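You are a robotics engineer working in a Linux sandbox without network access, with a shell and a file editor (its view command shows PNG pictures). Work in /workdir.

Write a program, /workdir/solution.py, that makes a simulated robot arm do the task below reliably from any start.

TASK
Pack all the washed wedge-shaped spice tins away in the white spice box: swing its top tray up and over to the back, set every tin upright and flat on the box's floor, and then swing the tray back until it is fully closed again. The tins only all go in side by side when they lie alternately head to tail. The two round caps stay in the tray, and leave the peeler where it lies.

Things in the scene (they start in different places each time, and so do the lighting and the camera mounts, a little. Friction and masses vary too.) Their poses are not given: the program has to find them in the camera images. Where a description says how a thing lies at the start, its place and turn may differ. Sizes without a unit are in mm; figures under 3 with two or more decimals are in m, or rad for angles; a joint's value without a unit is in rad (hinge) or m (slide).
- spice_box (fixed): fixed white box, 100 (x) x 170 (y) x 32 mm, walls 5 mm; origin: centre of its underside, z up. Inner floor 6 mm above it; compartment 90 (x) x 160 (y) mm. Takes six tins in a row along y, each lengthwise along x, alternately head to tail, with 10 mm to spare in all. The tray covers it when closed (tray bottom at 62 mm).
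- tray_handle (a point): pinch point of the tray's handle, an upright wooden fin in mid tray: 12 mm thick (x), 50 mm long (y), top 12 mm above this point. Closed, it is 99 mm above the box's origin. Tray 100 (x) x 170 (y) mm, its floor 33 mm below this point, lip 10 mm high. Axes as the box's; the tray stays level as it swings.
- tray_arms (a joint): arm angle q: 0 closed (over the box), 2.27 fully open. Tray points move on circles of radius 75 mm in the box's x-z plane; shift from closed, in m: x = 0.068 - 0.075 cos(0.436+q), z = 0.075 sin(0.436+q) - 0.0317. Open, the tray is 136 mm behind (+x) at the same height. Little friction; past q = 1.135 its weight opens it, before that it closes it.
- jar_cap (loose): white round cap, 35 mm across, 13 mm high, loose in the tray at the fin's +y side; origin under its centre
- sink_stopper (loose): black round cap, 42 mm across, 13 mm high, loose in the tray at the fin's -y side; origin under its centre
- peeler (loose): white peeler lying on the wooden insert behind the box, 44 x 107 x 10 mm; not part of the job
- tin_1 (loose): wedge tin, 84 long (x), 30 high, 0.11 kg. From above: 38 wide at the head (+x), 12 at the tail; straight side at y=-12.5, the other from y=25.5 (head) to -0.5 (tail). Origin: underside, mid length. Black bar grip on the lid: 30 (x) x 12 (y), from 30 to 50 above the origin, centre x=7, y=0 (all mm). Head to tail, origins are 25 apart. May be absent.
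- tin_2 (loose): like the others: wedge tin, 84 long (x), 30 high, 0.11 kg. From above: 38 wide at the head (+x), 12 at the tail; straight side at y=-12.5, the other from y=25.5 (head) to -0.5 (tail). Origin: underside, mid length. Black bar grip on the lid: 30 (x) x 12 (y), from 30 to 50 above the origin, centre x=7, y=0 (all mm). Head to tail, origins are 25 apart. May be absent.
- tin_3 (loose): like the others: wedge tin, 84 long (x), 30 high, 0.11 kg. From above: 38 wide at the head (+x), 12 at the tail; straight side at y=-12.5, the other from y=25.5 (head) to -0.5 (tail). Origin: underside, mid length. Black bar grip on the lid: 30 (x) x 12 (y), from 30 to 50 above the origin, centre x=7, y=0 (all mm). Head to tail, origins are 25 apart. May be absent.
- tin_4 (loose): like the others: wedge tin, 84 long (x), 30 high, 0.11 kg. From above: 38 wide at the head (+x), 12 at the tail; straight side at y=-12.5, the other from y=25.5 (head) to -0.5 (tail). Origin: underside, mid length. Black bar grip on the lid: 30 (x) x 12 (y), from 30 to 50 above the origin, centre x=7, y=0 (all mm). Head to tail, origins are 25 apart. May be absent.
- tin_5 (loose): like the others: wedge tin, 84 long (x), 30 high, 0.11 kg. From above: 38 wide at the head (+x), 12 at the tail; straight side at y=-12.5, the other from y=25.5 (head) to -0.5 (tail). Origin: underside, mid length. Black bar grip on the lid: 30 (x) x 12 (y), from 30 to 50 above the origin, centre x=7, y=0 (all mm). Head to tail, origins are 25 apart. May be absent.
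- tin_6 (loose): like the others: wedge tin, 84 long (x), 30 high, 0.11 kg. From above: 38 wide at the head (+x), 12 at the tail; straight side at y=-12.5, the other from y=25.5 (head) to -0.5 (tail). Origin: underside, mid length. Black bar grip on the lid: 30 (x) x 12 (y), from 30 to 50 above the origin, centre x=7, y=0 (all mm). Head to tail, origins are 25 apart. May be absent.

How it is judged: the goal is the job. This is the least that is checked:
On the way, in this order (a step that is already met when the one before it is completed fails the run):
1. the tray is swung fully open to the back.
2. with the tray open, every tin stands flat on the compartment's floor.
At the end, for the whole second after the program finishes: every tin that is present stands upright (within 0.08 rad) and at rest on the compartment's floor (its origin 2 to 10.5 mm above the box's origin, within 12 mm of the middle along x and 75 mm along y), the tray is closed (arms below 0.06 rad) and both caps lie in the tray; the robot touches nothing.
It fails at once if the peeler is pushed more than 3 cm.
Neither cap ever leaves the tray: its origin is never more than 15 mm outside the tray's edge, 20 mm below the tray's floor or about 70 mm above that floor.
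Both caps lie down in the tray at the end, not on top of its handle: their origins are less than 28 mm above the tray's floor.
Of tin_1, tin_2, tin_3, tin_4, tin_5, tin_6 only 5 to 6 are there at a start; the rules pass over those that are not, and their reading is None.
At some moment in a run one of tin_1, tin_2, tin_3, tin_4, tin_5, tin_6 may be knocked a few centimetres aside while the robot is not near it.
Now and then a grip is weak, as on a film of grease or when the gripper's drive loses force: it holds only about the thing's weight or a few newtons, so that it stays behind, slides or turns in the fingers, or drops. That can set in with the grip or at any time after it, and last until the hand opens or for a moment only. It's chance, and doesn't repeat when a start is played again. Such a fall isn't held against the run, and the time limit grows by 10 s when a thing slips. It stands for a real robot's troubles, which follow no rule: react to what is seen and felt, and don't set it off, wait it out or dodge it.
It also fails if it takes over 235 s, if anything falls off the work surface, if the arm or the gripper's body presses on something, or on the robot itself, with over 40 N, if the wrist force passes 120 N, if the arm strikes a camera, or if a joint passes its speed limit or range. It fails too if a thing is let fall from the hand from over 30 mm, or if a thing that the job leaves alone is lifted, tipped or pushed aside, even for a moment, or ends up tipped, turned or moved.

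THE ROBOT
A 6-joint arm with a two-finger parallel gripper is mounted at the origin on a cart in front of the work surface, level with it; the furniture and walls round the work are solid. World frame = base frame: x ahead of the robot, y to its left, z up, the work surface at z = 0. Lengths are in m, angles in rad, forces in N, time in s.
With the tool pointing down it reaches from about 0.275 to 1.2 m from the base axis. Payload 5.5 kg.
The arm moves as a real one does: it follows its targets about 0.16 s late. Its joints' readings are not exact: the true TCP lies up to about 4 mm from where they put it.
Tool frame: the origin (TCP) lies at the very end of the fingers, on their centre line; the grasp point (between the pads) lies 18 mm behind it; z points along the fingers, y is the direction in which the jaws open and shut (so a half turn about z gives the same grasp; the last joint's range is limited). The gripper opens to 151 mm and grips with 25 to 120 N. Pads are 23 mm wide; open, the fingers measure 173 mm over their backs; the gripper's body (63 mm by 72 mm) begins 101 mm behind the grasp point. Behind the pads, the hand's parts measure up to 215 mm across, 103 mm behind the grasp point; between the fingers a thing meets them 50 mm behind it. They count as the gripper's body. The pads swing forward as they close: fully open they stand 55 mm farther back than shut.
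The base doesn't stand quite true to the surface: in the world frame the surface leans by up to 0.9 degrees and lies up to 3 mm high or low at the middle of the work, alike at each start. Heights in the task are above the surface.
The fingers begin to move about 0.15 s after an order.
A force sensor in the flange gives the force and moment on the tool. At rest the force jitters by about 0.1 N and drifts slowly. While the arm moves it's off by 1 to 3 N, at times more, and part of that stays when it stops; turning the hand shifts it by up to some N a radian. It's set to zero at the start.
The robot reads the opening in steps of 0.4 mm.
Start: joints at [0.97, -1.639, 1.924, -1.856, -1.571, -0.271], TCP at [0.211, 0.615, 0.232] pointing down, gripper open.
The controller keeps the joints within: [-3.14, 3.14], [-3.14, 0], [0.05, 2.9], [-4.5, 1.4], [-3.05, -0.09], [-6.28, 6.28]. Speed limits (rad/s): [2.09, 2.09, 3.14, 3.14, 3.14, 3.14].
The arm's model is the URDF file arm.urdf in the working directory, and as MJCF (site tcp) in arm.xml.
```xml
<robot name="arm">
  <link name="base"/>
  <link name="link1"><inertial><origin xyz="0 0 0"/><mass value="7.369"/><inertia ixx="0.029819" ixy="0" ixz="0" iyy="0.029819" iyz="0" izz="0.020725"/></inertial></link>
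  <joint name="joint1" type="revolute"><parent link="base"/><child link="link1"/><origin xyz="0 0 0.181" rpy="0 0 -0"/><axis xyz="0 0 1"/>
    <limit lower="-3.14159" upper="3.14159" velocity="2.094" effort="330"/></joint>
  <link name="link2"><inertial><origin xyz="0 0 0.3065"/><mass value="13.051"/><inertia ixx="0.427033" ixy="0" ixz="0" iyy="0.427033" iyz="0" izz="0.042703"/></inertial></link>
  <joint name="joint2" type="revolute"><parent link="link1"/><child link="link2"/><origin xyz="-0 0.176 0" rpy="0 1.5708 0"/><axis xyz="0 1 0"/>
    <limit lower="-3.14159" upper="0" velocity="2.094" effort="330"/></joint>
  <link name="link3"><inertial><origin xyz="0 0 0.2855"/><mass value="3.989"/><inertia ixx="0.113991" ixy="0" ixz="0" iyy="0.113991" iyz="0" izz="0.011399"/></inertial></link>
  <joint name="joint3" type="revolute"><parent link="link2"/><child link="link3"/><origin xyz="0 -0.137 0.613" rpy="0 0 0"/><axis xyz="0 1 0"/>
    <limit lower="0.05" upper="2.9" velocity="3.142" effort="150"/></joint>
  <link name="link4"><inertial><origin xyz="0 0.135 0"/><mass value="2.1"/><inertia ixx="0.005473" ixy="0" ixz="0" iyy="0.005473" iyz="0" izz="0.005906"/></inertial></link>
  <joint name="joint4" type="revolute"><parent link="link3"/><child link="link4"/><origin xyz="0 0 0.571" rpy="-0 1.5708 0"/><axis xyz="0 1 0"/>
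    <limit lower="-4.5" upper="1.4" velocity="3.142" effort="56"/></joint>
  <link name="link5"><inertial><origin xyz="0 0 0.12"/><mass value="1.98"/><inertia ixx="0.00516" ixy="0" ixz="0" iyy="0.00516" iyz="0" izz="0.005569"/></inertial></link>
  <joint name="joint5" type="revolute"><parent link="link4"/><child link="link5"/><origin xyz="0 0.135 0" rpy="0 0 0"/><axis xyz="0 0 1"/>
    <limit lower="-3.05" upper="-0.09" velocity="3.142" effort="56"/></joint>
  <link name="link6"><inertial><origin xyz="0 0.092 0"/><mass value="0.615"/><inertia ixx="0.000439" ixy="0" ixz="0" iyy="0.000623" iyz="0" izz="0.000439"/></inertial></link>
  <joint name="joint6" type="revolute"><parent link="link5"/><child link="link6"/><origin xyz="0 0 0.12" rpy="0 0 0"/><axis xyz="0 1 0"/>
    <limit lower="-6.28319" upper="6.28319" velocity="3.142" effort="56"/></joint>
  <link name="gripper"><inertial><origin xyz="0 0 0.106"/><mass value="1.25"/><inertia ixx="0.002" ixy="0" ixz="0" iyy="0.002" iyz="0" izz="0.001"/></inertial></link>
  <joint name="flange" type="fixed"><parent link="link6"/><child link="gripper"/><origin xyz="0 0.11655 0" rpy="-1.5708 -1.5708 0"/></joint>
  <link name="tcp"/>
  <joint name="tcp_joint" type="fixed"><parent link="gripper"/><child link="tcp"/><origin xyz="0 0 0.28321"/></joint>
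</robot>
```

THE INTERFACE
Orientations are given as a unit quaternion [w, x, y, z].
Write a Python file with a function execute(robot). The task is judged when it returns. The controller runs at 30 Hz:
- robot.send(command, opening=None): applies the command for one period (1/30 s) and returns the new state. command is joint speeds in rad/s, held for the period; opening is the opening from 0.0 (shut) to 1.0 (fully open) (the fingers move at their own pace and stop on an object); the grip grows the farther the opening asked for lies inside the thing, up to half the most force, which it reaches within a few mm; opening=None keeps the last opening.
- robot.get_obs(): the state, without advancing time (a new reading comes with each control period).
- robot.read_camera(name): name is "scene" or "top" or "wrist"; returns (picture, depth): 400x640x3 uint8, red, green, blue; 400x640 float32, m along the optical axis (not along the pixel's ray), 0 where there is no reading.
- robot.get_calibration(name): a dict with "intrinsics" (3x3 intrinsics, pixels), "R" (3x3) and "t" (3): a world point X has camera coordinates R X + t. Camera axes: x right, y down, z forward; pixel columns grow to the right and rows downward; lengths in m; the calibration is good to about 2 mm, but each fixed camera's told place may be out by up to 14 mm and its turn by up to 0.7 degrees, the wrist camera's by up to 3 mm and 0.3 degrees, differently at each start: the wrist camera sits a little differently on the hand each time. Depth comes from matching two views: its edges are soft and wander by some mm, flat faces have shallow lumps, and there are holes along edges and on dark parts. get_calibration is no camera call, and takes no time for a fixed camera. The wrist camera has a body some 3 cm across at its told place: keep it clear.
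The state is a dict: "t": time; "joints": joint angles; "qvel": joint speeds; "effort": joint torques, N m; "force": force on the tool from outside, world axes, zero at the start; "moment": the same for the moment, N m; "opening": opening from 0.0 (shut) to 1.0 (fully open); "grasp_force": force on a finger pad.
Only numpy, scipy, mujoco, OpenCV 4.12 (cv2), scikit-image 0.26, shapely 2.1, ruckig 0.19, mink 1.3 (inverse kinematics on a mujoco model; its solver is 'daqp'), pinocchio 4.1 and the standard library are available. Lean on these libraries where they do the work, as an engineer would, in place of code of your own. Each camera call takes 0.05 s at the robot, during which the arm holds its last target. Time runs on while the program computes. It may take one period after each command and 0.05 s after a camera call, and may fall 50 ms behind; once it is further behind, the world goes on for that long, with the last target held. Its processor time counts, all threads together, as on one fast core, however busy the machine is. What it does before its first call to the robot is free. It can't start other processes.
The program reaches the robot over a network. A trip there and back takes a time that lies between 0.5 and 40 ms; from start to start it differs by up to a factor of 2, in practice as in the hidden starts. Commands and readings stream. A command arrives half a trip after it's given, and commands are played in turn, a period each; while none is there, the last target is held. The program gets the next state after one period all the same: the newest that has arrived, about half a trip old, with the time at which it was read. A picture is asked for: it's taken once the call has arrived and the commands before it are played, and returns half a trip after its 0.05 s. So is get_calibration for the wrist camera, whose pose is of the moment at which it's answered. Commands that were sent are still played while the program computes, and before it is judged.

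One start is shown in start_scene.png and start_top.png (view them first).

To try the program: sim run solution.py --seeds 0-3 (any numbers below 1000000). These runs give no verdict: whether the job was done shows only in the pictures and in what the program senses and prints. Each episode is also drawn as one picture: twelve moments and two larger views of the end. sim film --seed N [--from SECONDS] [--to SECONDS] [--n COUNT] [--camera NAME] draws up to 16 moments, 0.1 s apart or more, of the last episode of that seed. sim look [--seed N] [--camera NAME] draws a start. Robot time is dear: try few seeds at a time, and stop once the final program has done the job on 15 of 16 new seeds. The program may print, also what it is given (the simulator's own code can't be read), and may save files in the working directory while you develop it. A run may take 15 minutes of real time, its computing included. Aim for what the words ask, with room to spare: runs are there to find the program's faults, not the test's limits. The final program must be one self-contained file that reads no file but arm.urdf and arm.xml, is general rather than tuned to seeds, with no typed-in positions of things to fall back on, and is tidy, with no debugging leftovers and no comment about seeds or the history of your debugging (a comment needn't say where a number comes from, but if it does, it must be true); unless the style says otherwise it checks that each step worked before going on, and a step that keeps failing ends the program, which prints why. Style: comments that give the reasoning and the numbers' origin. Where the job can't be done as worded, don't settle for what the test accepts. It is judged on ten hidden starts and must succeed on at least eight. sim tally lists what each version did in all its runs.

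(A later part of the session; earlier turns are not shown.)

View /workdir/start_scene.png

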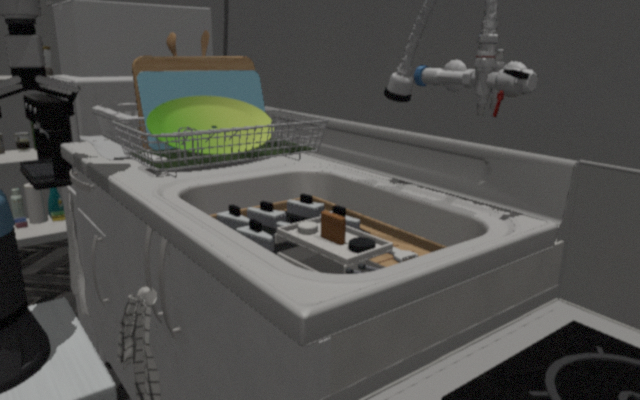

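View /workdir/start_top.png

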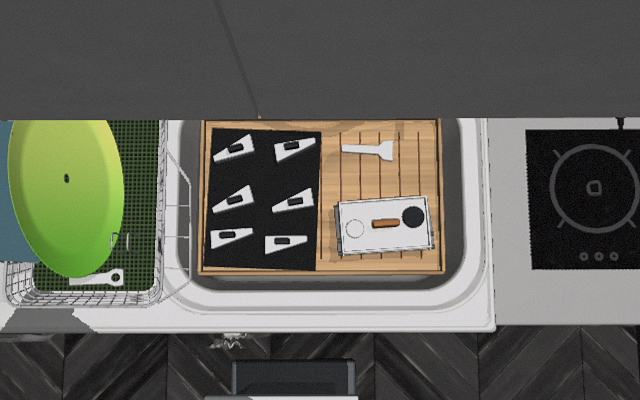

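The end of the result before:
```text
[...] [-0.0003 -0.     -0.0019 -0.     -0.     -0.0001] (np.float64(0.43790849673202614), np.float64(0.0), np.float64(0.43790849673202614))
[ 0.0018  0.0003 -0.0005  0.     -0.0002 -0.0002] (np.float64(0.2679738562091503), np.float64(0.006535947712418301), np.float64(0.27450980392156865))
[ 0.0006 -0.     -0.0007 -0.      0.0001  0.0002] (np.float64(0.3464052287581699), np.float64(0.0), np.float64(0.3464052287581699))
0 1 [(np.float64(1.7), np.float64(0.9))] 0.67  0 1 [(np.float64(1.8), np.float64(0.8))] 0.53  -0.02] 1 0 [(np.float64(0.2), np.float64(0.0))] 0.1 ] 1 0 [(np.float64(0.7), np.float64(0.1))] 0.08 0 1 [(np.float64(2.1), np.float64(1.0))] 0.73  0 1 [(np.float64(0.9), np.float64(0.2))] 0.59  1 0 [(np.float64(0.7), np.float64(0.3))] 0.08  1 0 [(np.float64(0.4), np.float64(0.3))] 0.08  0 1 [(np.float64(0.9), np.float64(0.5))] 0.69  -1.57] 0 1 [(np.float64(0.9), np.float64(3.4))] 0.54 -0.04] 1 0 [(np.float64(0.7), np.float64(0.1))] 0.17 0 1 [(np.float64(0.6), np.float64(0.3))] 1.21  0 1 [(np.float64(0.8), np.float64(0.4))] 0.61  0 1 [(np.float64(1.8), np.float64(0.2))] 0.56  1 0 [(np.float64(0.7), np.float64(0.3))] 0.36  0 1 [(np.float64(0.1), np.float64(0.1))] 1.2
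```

```bash
cd /workdir; sed -n '1,/^class Packer/p' solution.py; awk 'length>120' solution.py; wc -l solution.py
```

```bash
cd /workdir; sim run solution.py --seeds 100-103
```

```text
"""Pack the wedge-shaped spice tins into the spice box.

The top camera finds the sink's wooden insert; everything finer comes from the
wrist camera's depth, which doesn't care about light and shadow. The tray is swung
open, the tins are set in head to tail from the end farthest from the mat, each
pushed up against the row so that the 10 mm to spare are left for the last, and the
tray is swung shut. Every step is checked by sight or by force.

Lengths are in m. Poses are 4x4 matrices, given in the box's frame once the box has
been found. The hand's frame has its origin at the TCP, z pointing back up the
fingers, y along the jaws' travel and x towards the wrist camera.
"""
import itertools

import cv2
import mink
import mujoco
import numpy as np
import ruckig
from scipy import ndimage
from scipy.optimize import least_squares
from scipy.spatial.transform import Rotation
from shapely import MultiPoint, Polygon

DT = 1 / 30
UP = np.array([0.0, 0.0, 1.0])


def rectangle(length, width, x=0.0):
    return np.array([[-1, -1], [1, -1], [1, 1], [-1, 1]]) * [length / 2, width / 2] + [x, 0]


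# Sizes from the task. Outlines run anticlockwise.
TIN = np.array([[-42, -12.5], [42, -12.5], [42, 25.5], [-42, -0.5]]) / 1000
BAR_X, LID_Z, BAR_Z = 0.007, 0.030, 0.050
BAR = rectangle(0.030, 0.012, BAR_X)
PITCH = 0.025                               # between the origins of tins head to tail
MOST_TINS, FEWEST_TINS = 6, 5
BOX, COMPARTMENT = rectangle(0.100, 0.170), rectangle(0.090, 0.160)
FLOOR_Z, RIM_Z, HALF_ROW = 0.006, 0.032, 0.080
LIP_Z, FIN_Z = 0.076, 0.111                 # tops of the tray's lip and fin, shut or open
OPEN_ANGLE = 2.27
STROKE, FINGER, PAD = 0.151, 0.011, 0.023   # full opening; a finger's thickness and width

# The wall cabinet's underside is about 0.61 above the box's origin (top camera's depth).
# The wrist's axis is 0.40 above the TCP and its housing some 0.06 more, so this height
# clears both the cabinet and the fin.
TRAVEL_Z = 0.125
CARRY_Z = 0.058     # a carried tin's underside: just over the other tins' bars
CARRY_SPEED = 0.15  # from about 0.25 m/s a dropped tin has the energy to roll over its edge
MARGIN = 0.006      # kept between the hand and obstacles; the TCP is good to 4 mm
MOST_LEAN = 0.65    # rad; beyond it the hand's body is as low as the sink's rim
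WIDE = 0.030        # opening for travel and for free-standing things
NARROW = 0.0146     # opening in the row: an 11 mm finger in the 13 mm between two bars


class Setback(Exception):
    """A step didn't work, but may when tried again."""


class Failure(Exception):
    """The job can't be finished."""


# ---------------------------------------------------------------- geometry

def frame(x=0.0, y=0.0, z=0.0, yaw=0.0, pitch=0.0, roll=0.0):
    pose = np.eye(4)
    pose[:3, :3] = Rotation.from_euler("ZYX", [yaw, pitch, roll]).as_matrix()
    pose[:3, 3] = x, y, z
    return pose


def coordinates(pose):
    """The inverse of frame(). Yaw wraps at 0.7 rad, which keeps the last joint in range
    and turns the wrist camera past the robot's side rather than past the tap."""
    yaw, pitch, roll = Rotation.from_matrix(pose[:3, :3]).as_euler("ZYX")
    return np.r_[pose[:3, 3], 0.7 - (0.7 - yaw) % (2 * np.pi), pitch, roll]


def moved(pose, x=None, y=None, z=None):
    """The pose with the given position coordinates replaced."""
    pose = pose.copy()
    for axis, value in enumerate((x, y, z)):
        if value is not None:
            pose[axis, 3] = value
    return pose


def into(pose, points):
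    return (points - pose[:3, 3]) @ pose[:3, :3]


def out_of(pose, points):
    return points @ pose[:3, :3].T + pose[:3, 3]


def tilt(pose):
    return np.arccos(np.clip(pose[2, 2], -1, 1))


def leaned(pose, direction, axis=2):
    """The pose turned the shortest way until one of its axes has the given direction."""
    pose = pose.copy()
    pose[:3, :3] = Rotation.align_vectors([direction], [pose[:3, axis]])[0].as_matrix() @ pose[:3, :3]
    return pose


def outside(outline, points):
    """How far points lie outside a convex outline, seen from above (negative inside)."""
    edges = np.roll(outline, -1, axis=0) - outline
    normals = edges[:, ::-1] * [1, -1] / np.linalg.norm(edges, axis=1)[:, None]
    return np.maximum.reduce([points[..., 0] * nx + points[..., 1] * ny - offset for (nx, ny), offset
                              in zip(normals, (outline * normals).sum(1))])


def outside_prism(outline, bottom, top, points):
    z = points[..., 2]
    return np.maximum(outside(outline, points), np.maximum(bottom - z, z - top))


def outside_tin(points):
    """Signed distance from the tin's surface, for points in the tin's frame."""
    return np.minimum(outside_prism(TIN, 0, LID_Z, points), outside_prism(BAR, 0, BAR_Z, points))


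def grid(outline, z, spacing, inset=0.0):
    """Points that fill an outline at a height."""
    axes = [np.linspace(lo + inset, hi - inset, int((hi - lo) / spacing) + 2)
            for lo, hi in zip(outline.min(0), outline.max(0))]
    points = np.array([(x, y, z) for x, y in itertools.product(*axes)])
    return points[outside(outline, points) < 1e-6 - inset]


CORNERS = np.array([(x, y, z) for x, y in TIN for z in (0, LID_Z)] + [(x, y, BAR_Z) for x, y in BAR])


def footprint(tin):
    return MultiPoint(out_of(tin, CORNERS)[:, :2]).convex_hull


def lowest_at(tin, z):
    """The tin raised or lowered until its lowest corner is at a height."""
    return frame(z=z - out_of(tin, CORNERS)[:, 2].min()) @ tin


def bar_top(tin):
    return out_of(tin, np.array([BAR_X, 0, BAR_Z]))


def apart(pose, other):
    return np.linalg.norm(pose[:2, 3] - other[:2, 3])


def tray_shift(angle):
    """Where the tray is, from shut, at an angle of its arms (the task's formula)."""
    return np.array([0.068 - 0.075 * np.cos(0.436 + angle), 0, 0.075 * np.sin(0.436 + angle) - 0.0317])


OPEN_X = tray_shift(OPEN_ANGLE)[0]
# The open tray and the arms beside it, whose pivots stand up to 101 mm from the box's
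# middle (wrist camera's depth).
OPEN_TRAY = rectangle(0.100, 0.202, OPEN_X)
OPEN_ARMS = [rectangle(0.110, 0.017, 0.050) + [0, y] for y in (-0.0925, 0.0925)]


# ---------------------------------------------------------------- sight

class View:
    """One picture as an image of 3-D points; NaN where the hand is in the way."""

    def __init__(self, picture, depth, intrinsics, camera, hand=None):
        self.intrinsics, self.camera = intrinsics, camera
        # The holes are small, so the nearest reading fills them well.
        nearest = ndimage.distance_transform_edt(depth <= 0, return_distances=False, return_indices=True)
        depth = depth[tuple(nearest)]
        rows, columns = np.indices(depth.shape)
        rays = np.dstack([columns, rows, np.ones(depth.shape)]) @ np.linalg.inv(intrinsics).T
        self.points = out_of(camera, rays * depth[..., None])
        # Soft edges leave points in mid air; they show as steep steps in depth.
        self.solid = cv2.morphologyEx(depth, cv2.MORPH_GRADIENT, np.ones((3, 3))) < 0.02 * depth
        # Over the lightings seen, the wood's hue is 10 to 29 and its saturation about 100.
        self.wood = cv2.inRange(cv2.cvtColor(picture, cv2.COLOR_RGB2HSV), (4, 55, 25), (31, 255, 255)) > 0
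        if hand is not None:
            local = into(hand, self.points)
            own = np.minimum(outside_prism(rectangle(0.032, 0.24), 0.001, 0.3, local),      # fingers
                             outside_prism(rectangle(0.070, 0.24), 0.040, 0.3, local)) < 0  # links
            self.points[ndimage.binary_dilation(own, iterations=4)] = np.nan

    def pixels(self, points):
        projected = into(self.camera, points) @ self.intrinsics.T
        return np.rint(projected[..., :2] / projected[..., 2:]).astype(int)

    def seen_at(self, points):
        """What the camera sees in the directions of the given points."""
        u, v = np.moveaxis(self.pixels(points), -1, 0)
        height, width = self.solid.shape
        seen = self.points[v.clip(0, height - 1), u.clip(0, width - 1)]
        seen[(u < 0) | (u >= width) | (v < 0) | (v >= height)] = np.nan
        return seen

    def around(self, pose, radius):
        """The part of the point image round a pose, in that pose's frame."""
        corners = np.array(list(itertools.product((-radius, radius), (-radius, radius), (0, BAR_Z))))
        pixels = self.pixels(out_of(pose, corners)).clip(0)
        (left, top), (right, bottom) = pixels.min(0), pixels.max(0)
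        return into(pose, self.points[top:bottom + 1, left:right + 1])


def fit_plane(points):
    """Upward normal and height at x = y = 0 of the plane most of the points lie in."""
    design = np.c_[points[:, :2], np.ones(len(points))]
    keep = np.ones(len(points), bool)
    for _ in range(4):
        plane = np.linalg.lstsq(design[keep], points[keep, 2], rcond=None)[0]
        error = abs(points[:, 2] - design @ plane)
        keep = error < 3 * np.median(error) + 1e-4
    normal = np.r_[-plane[:2], 1]
    return normal / np.linalg.norm(normal), plane[2]


def fit_outlines(pairs, reach, turn=True):
    """The shift and turn that lay each (outline, points) pair's outline on its points."""
    pairs = [(outline, points[abs(outside(outline, points)) < reach]) for outline, points in pairs]
    if sum(len(points) for _, points in pairs) < 20:
        return np.eye(4)

    def errors(shift):
        cos, sin = np.cos(shift[2]), np.sin(shift[2])
        gaps = [outside(outline, (points[:, :2] - shift[:2]) @ [[cos, -sin], [sin, cos]])
                for outline, points in pairs]
        # The last term holds still what hidden edges leave undetermined.
        return np.concatenate(gaps + [shift * [0.3, 0.3, 0.01 if turn else 10.0]])

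    x, y, yaw = least_squares(errors, np.zeros(3), loss="cauchy", f_scale=0.0015,
                              x_scale=[1, 1, 20], ftol=1e-4, max_nfev=15).x
    return frame(x, y, 0, yaw)


def fit_wall(view, pose, height, thickness):
    """Refine the pose of the tray or the box from the top of its wall. A ridge is
    blurred alike on both sides, so its middle is truer than any single edge."""
    middle = rectangle(0.100 - thickness, 0.170 - thickness)
    points = view.points.reshape(-1, 3)
    points = points[abs(into(pose, points)[:, 2] - height) < 0.006]
    for reach in (0.012, 0.005, 0.004):
        local = into(pose, points)
        local = local[abs(outside(middle, local)) < reach]
        if len(local) < 800:        # the whole ridge gives some 2500 points
            raise Failure("the wall of the tray or the box is not where it should be")
        ridge = local[local[:, 2] > np.percentile(local[:, 2], 70) - 0.003]
        pose = pose @ fit_outlines([(middle, ridge)], reach)
    return pose


def long_axis(points):
    """Middle and heading of an oblong patch."""
    middle = points.mean(0)
    x, y = np.linalg.svd(points[:, :2] - middle[:2], full_matrices=False)[2][0]
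    return middle, np.arctan2(y, x)


def brink(local, height):
    """The points along which a top face at this height falls away."""
    level = height - 0.003
    z = local[..., 2]
    return local[ndimage.binary_dilation(z < level) & (z >= level) & (z < height + 0.003)]


# The lid as the depth shows it: rounding and blur take 1.2 mm off each long side (measured
# on held tins). On a wedge that would otherwise read as a shift along its length.
LID = TIN + np.array([[0, 1], [0, 1], [0, -1], [0, -1]]) * 0.0012


def refine_tin(view, tin, held=False):
    """Fit a tin's height and tilt to its lid, and the rest to its lid's and bar's edges."""
    for reach in (0.006, 0.005, 0.003):
        local = view.around(tin, 0.055)
        lid = local[(outside(TIN, local) < -0.003) & (outside(BAR, local) > 0.004)
                    & (abs(local[..., 2] - LID_Z) < 1.5 * reach)]
        if len(lid) < 30:
            break
        normal, height = fit_plane(lid)
        if (tin[:3, :3] @ normal)[2] > np.cos(0.05):
            # The depth's lumps fake a degree or two on so small a face: take it as level.
            lid = out_of(tin, lid)
            tin = moved(leaned(tin, UP), z=np.median(lid[:, 2]) - LID_Z)
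        else:
            tin = tin @ leaned(frame(z=height), normal) @ frame(z=-LID_Z)
        local = view.around(tin, 0.055)
        # A held tin's bar is hidden, and the pads fix its heading better than the camera can.
        edges = [(LID, brink(local, LID_Z))] + ([] if held else [(BAR, brink(local, BAR_Z))])
        tin = tin @ fit_outlines(edges, reach, turn=not held)
    return tin


LID_SPOTS = grid(TIN, LID_Z, 0.004, inset=0.002)
BAR_SPOTS = grid(BAR, BAR_Z - 0.002, 0.003, inset=0.002)
PAST_END_SPOTS = np.vstack([grid(rectangle(0.005, 0.016, x), LID_Z, 0.002) for x in (-0.048, 0.048)])
BODY_SPOTS = np.vstack([grid(TIN, z, 0.006, inset=0.002) for z in (0.003, 0.015, 0.027)] + [BAR_SPOTS])


def agreement(view, tin, spots):
    """Shares of the spots on a tin at which the camera sees it, sees through it, and
    sees anything but the hand."""
    expected = out_of(tin, spots)
    seen = view.seen_at(expected)
    there = abs(outside_tin(into(tin, seen))) < 0.0025
    beyond = (seen - expected) @ view.camera[:3, 2] > 0
    return there.mean(), (beyond & ~there).mean(), np.isfinite(seen[:, 0]).mean()


def support(view, tin):
    """Up to 1 for a tin that is there in plain sight, less the worse the pose fits."""
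    shares = [agreement(view, tin, spots) for spots in (LID_SPOTS, BAR_SPOTS)]
    return np.mean([there - 2 * through for there, through, _ in shares])


def lid_match(view, tin):
    """Tells head from tail. The bar is off centre, so the wrong way round the lid falls
    14 mm short at one end and runs on past the other."""
    there, through, _ = agreement(view, tin, LID_SPOTS)
    past_ends = into(tin, view.seen_at(out_of(tin, PAST_END_SPOTS)))
    return there - 2 * through - 0.5 * np.mean(abs(past_ends[:, 2] - LID_Z) < 0.0015)


def find_standing_tins(view, region):
    """The upright or slightly leaning tins whose bars show within a region (a mask of the picture)."""
    points = view.points
    left = points[ndimage.binary_opening(region & view.solid & (points[..., 2] > 0.040))]
    tins = []
    while len(left) > 10:
        # The highest thing left is a bar's top if it is an upright tin at all.
        peak = left[np.argsort(left[:, 2])[-5]]
        near = left[(np.linalg.norm(left - peak, axis=1) < 0.034) & (left[:, 2] > peak[2] - 0.006)]
        patch = connected(near, peak, 0.003)
        middle, yaw = long_axis(patch)
        guesses = [frame(*middle, yaw + turn) @ frame(-BAR_X, 0, -BAR_Z) for turn in (0, np.pi)]
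        spent = np.linalg.norm(left - middle, axis=1) < 0.012
        spent |= np.linalg.norm(left - peak, axis=1) < 0.006
        if len(patch) > 15:
            tin = max((refine_tin(view, guess) for guess in guesses), key=lambda pose: lid_match(view, pose))
            # From far off the fit is rough, but there it only says where to look closer.
            enough = 0.75 if np.linalg.norm(middle - view.camera[:3, 3]) < 0.45 else 0.3
            if support(view, tin) > enough and tilt(tin) < 0.7:
                tins.append(tin)
                spent |= outside_tin(into(tin, left)) < 0.005
        left = left[~spent]
    return tins


def find_fallen_tins(view, region, standing):
    """The tins that lean or lie on a side: large lumps that nothing else explains."""
    points = view.points
    lumps = region & view.solid & (points[..., 2] > 0.014)      # above the 10 mm peeler
    lumps &= (abs(outside(BOX, points) + 0.0025) > 0.005) | (points[..., 2] > RIM_Z + 0.003)
    left = points[ndimage.binary_opening(lumps)]
    for tin in standing:
        left = left[outside_tin(into(tin, left)) > 0.005]
    tins = []
    while len(left) > 100:
        lump = connected(left, left[left[:, 2].argmax()], 0.005)
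        pixel = np.linalg.norm(lump[0] - view.camera[:3, 3]) / view.intrinsics[0, 0]
        if len(lump) * pixel ** 2 > 0.0009:     # under half of the lid, a tin's smallest long face
            tins += fit_fallen_tin(view, lump[::len(lump) // 80 + 1])
        left = left[~np.isin(left[:, 0], lump[:, 0])]
    return tins


def fit_fallen_tin(view, points):
    """A list of the pose, if there is one, in which a tin explains the points."""
    # Slide tins of all orientations, about 15 degrees apart, towards the points.
    turns = Rotation.random(3000, random_state=0).as_matrix()
    turns = turns[turns[:, 2, 2] > -0.25]
    middle = np.array([0.007, 0.001, 0.017])    # its centre of mass, some 12 mm under what shows
    local = (points - points.mean(0) + [0, 0, 0.012]) @ turns + middle
    for _ in range(3):
        gaps = outside_tin(local)
        normals = np.stack([outside_tin(local + nudge) - gaps for nudge in np.eye(3) * 1e-4], axis=-1) * 1e4
        local -= 1.3 * (gaps[..., None] * normals).mean(1, keepdims=True)
    best = np.argsort(abs(outside_tin(local)).mean(1))[:14]

    def errors(change, tin):
        """The points should lie on the tin, and no corner of it below the surface."""
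        tin = tin @ frame(*change)
        return np.r_[outside_tin(into(tin, points)), np.minimum(out_of(tin, CORNERS)[:, 2], 0)]

    def score(tin):
        explained = np.mean(abs(outside_tin(into(tin, points))) < 0.002)
        return explained - 2 * agreement(view, tin, BODY_SPOTS)[1] + 0.5 * agreement(view, tin, BAR_SPOTS)[0]

    tins = []
    for turn, moved_points in zip(turns[best], local[best]):
        tin = frame(*points[0] - turn @ moved_points[0])
        tin[:3, :3] = turn
        fit = least_squares(errors, np.zeros(6), args=(tin,), loss="soft_l1", f_scale=0.001,
                            x_scale=[1, 1, 1, 30, 30, 30], max_nfev=15)
        tins.append(tin @ frame(*fit.x))
    tin = max(tins, key=score)
    if tilt(tin) < 0.7:     # the lid shows, and its edges are more exact than the lump
        tin = max(refine_tin(view, tin), tin, key=lambda pose: support(view, pose))
    return [tin] if score(tin) > 0.9 else []


def connected(points, seed, cell):
    """The points that hang together with the seed, seen from above on a grid."""
    origin = points[:, :2].min(0)
    cells = ((points[:, :2] - origin) / cell).astype(int)
    filled = np.zeros(cells.max(0) + 1, bool)
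    filled[tuple(cells.T)] = True
    labels = ndimage.label(filled, np.ones((3, 3)))[0][tuple(cells.T)]
    return points[labels == labels[np.linalg.norm(points - seed, axis=1).argmin()]]


# ---------------------------------------------------------------- motion

class Arm:
    """Moves the hand along straight lines given in a work frame."""

    FLIP = frame(roll=np.pi)    # between the hand's frame and the tool's

    def __init__(self, robot):
        self.robot = robot
        model = mujoco.MjModel.from_xml_path("arm.xml")
        self.target, self.reading = mink.Configuration(model), mink.Configuration(model)
        self.task = mink.FrameTask("tcp", "site", position_cost=1.0, orientation_cost=1.0)
        self.state = robot.get_obs()
        self.target.update(self.state["joints"])
        self.work = np.eye(4)
        self.camera_shift = np.zeros(3)     # the wrist camera's true place less its told one
        self.opening = STROKE
        self.pose = self.measured()
        self.pose_vector = np.r_[self.pose[:3, 3], Rotation.from_matrix(self.pose[:3, :3]).as_euler("ZYX")]

    def measured(self):
        self.reading.update(self.state["joints"])
        tool = self.reading.get_transform_frame_to_world("tcp", "site").as_matrix()
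        return np.linalg.inv(self.work) @ tool @ self.FLIP

    def force(self):
        return self.state["force"] @ self.work[:3, :3]

    def gap(self):
        return self.state["opening"] * STROKE

    def set_work_frame(self, pose):
        """Work from now on in a frame that is given in the present one."""
        self.work = self.work @ pose
        self.pose = np.linalg.inv(pose) @ self.pose
        self.pose_vector = coordinates(self.pose)

    def step(self, vector):
        """Send one period's joint speeds, which take the target to a pose vector."""
        self.pose_vector, self.pose = vector, frame(*vector)
        before = self.target.q
        self.task.set_target(mink.SE3.from_matrix(self.work @ self.pose @ self.FLIP))
        for _ in range(2):
            change = mink.solve_ik(self.target, [self.task], 1.0, "daqp", damping=1e-9)
            self.target.integrate_inplace(change, 1.0)
        change = self.target.q - before
        change /= max(1.0, (abs(change) / DT / [1.7, 1.7, 2.6, 2.6, 2.6, 2.6]).max())   # 82 % of the limits
        self.target.update(before + change)
        self.state = self.robot.send(change / DT, self.opening / STROKE)

    def wait(self, seconds):
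        for _ in range(round(seconds / DT)):
            self.step(self.pose_vector)

    def settle(self):
        """Wait until the lagging arm has come to rest."""
        self.wait(0.2)
        for _ in range(15):
            if abs(self.state["qvel"]).max() < 0.005:
                break
            self.wait(DT)

    def open(self, opening):
        """Set the opening and wait until the fingers have stopped."""
        self.opening = opening
        self.wait(0.3)
        for _ in range(15):
            before = self.gap()
            self.wait(0.1)
            if abs(self.gap() - before) < 0.0003:
                break

    def path(self, goals, speed=0.3, blend=0.015, start=None):
        """Pose vectors, one a period. Each leg starts and ends at rest, but the next is
        added in over its last `blend` metres, which rounds the corner without a stop."""
        first = here = self.pose_vector if start is None else coordinates(start)
        steps, overlap = np.zeros((0, 6)), 0
        for goal in goals:
            leg = profile(coordinates(goal) - here, speed)
            here = here + leg[-1]
            increments = np.diff(leg, axis=0)
            overlap = min(overlap, len(increments))
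            steps[len(steps) - overlap:] += increments[:overlap]
            steps = np.vstack([steps, increments[overlap:]])
            # A turn counts as the way it takes a point 0.1 m from the TCP.
            remaining = np.linalg.norm((leg[-1] - leg[1:]) * [1, 1, 1, 0.1, 0.1, 0.1], axis=1)
            overlap = min(int((remaining < blend).sum()), len(increments) // 2)
        return first + np.cumsum(steps, axis=0)

    def move(self, *goals, speed=0.3, blend=0.015, watch=None):
        """Move through free space; back off and report if something is in the way."""
        rest = self.force()
        path = self.path(goals, speed, blend)
        for index, vector in enumerate(path):
            self.step(vector)
            # Moving and turning alone shift the reading by up to about 10 N.
            if np.linalg.norm(self.force() - rest) > 20:
                for earlier in path[max(0, index - 14):index][::-1]:
                    self.step(earlier)
                raise Setback("the hand ran into something")
            if watch:
                watch()

    def probe(self, goal, speed, limit):
        """Move slowly from rest until the force against the motion passes the limit.
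        Returns whether it did; the hand is then left where it touched."""
        start, rest = self.pose[:3, 3], self.force()
        way = goal[:3, 3] - start
        way /= np.linalg.norm(way) + 1e-9
        path = self.path([goal], speed)
        for vector in np.vstack([path] + [path[-1]] * 7):     # 7 periods let the arm catch up
            self.step(vector)
            if (rest - self.force()) @ way > limit:
                # The target has run ahead of the arm; taking it back takes the force off.
                self.step(np.r_[self.measured()[:3, 3] - way * speed * DT / 2, vector[3:]])
                self.wait(0.17)
                return True
        return False

    def look(self):
        self.settle()
        return self.capture("wrist")

    def capture(self, name):
        picture, depth = self.robot.read_camera(name)
        calibration = self.robot.get_calibration(name)
        world = np.eye(4)
        world[:3, :3], world[:3, 3] = calibration["R"], calibration["t"]
        camera = np.linalg.inv(world @ self.work)
        if name != "wrist":
            return View(picture, depth, calibration["intrinsics"], camera)
        camera[:3, 3] += self.pose[:3, :3] @ self.camera_shift
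        return View(picture, depth, calibration["intrinsics"], camera, self.measured())


def profile(change, speed):
    """A jerk-limited straight move from zero to `change`, sampled every period."""
    order = ruckig.InputParameter(1)
    # The share of the way is what is planned, limited by whichever is slower: travel or turn.
    travel, turn = np.linalg.norm(change[:3]) + 1e-4, np.linalg.norm(change[3:]) + 1e-3
    order.target_position = [1.0]
    order.max_velocity = [min(speed / travel, 1.8 / turn)]
    order.max_acceleration = [min(0.8 / travel, 4.0 / turn)]
    order.max_jerk = [min(6.0 / travel, 30.0 / turn)]
    trajectory = ruckig.Trajectory(1)
    ruckig.Ruckig(1).calculate(order, trajectory)
    times = np.linspace(0, trajectory.duration, int(trajectory.duration / DT) + 2)
    return np.outer([trajectory.at_time(time)[0][0] for time in times], change)


class Obstacles:
    """What the hand and a carried tin must keep clear of while the tray is open."""

    def __init__(self, furniture, insert, insert_size):
        far_edge = insert @ frame(x=insert_size[0] / 2)
        # A leaning hand swings the wrist out. It may go 0.1 m past the insert's sides and
        # front, where there is only air, but not past its far edge towards the tap.
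        self.wrist_frame = insert
        self.wrist_zone = rectangle(insert_size[0] + 0.1, insert_size[1] + 0.2, -0.05)
        # The tap hangs some 5 cm behind the insert's far edge, from 0.24 above the box
        # (scene camera's depth); the wrist camera doesn't see it, so a fence stands in.
        fence = [out_of(far_edge, np.array([0.03, y, z]))
                 for y in np.arange(-0.32, 0.32, 0.02) for z in np.arange(0.22, 0.46, 0.02)]
        tray = [grid(rectangle(0.100, 0.170, OPEN_X), LIP_Z, 0.01),
                grid(rectangle(0.012, 0.050, OPEN_X), FIN_Z, 0.01)]
        # The arms' upper edges rise from 26 mm at x = 0 to 69 mm at x = 90 mm (wrist camera).
        arms = [(x, y, min(0.024 + x / 2, 0.069)) for x in np.arange(0, 0.135, 0.008) for y in (-0.098, 0.098)]
        cells = np.unique(np.rint(furniture / 0.008), axis=0, return_index=True)[1]
        self.points = np.vstack([furniture[cells], fence, *tray, arms])

    def clearance(self, vectors, opening, tin_in_hand=None, points=None):
        """The least room round the hand, and the tin in it, over some pose vectors: from
        the fixed obstacles, or from the points given."""
        # Outline, bottom and top of the fingers, their links, the body, the flange and
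        # the camera: sizes from the task, the links' from the wrist camera's depth.
        parts = [(rectangle(PAD, opening + 2 * FINGER), 0, 0.045),
                 (rectangle(0.042, opening + 0.064), 0.045, 0.150),
                 (rectangle(0.072, 0.072), 0.119, 0.250),
                 (rectangle(0.092, 0.092), 0.250, 0.400),
                 (rectangle(0.090, 0.040, 0.072) + [0, -0.025], 0.203, 0.243)]
        least = 0.03
        for vector in vectors:
            hand = frame(*vector)
            wrist = into(self.wrist_frame, out_of(hand, np.array([0, 0, 0.4])))     # 0.4 m: arm.xml
            least = min(least, -outside(self.wrist_zone, wrist))
            local = into(hand, self.points if points is None else points)
            local = local[(abs(local[:, 0] - 0.025) < 0.11) & (abs(local[:, 1]) < 0.075)]
            gaps = [outside_prism(*part, local) for part in parts]
            if tin_in_hand is not None:
                gaps.append(outside_tin(into(tin_in_hand, local)))
            least = np.min(gaps, initial=least)
        return least


# ---------------------------------------------------------------- the job

class Packer:
1253 solution.py
```

```text
seed 100: ran (140.68 s, 4.01 s of it while the program computed)
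  peaks (forces smoothed over 0.04 s; joint_speed as a share of its limit): {'wrist_N': 13.35, 'joint_speed': 0.82}
  printed:
    found the box and 6 tins
    98 s: the tin slipped out of the fingers
    done: 6 tins packed and the tray shut at 139 s
seed 101: ran (132.77 s, 3.42 s of it while the program computed)
  peaks (forces smoothed over 0.04 s; joint_speed as a share of its limit): {'wrist_N': 14.44, 'joint_speed': 0.82}
  printed:
    found the box and 6 tins
    done: 6 tins packed and the tray shut at 131 s
seed 102: ran (133.59 s, 3.66 s of it while the program computed)
  peaks (forces smoothed over 0.04 s; joint_speed as a share of its limit): {'wrist_N': 13.71, 'joint_speed': 0.82}
  printed:
    found the box and 5 tins
    31 s: the tin slipped out of the fingers
    done: 5 tins packed and the tray shut at 132 s
seed 103: ran (132.62 s, 3.31 s of it while the program computed)
  peaks (forces smoothed over 0.04 s; joint_speed as a share of its limit): {'wrist_N': 13.98, 'joint_speed': 0.82}
  printed:
    found the box and 6 tins
    done: 6 tins packed and the tray shut at 131 s
seed 100 drawn, picture: /workdir/pics/film_21_100.png
seed 101 drawn, picture: /workdir/pics/film_21_101.png
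seed 102 drawn, picture: /workdir/pics/film_21_102.png
seed 103 drawn, picture: /workdir/pics/film_21_103.png
4 run
```

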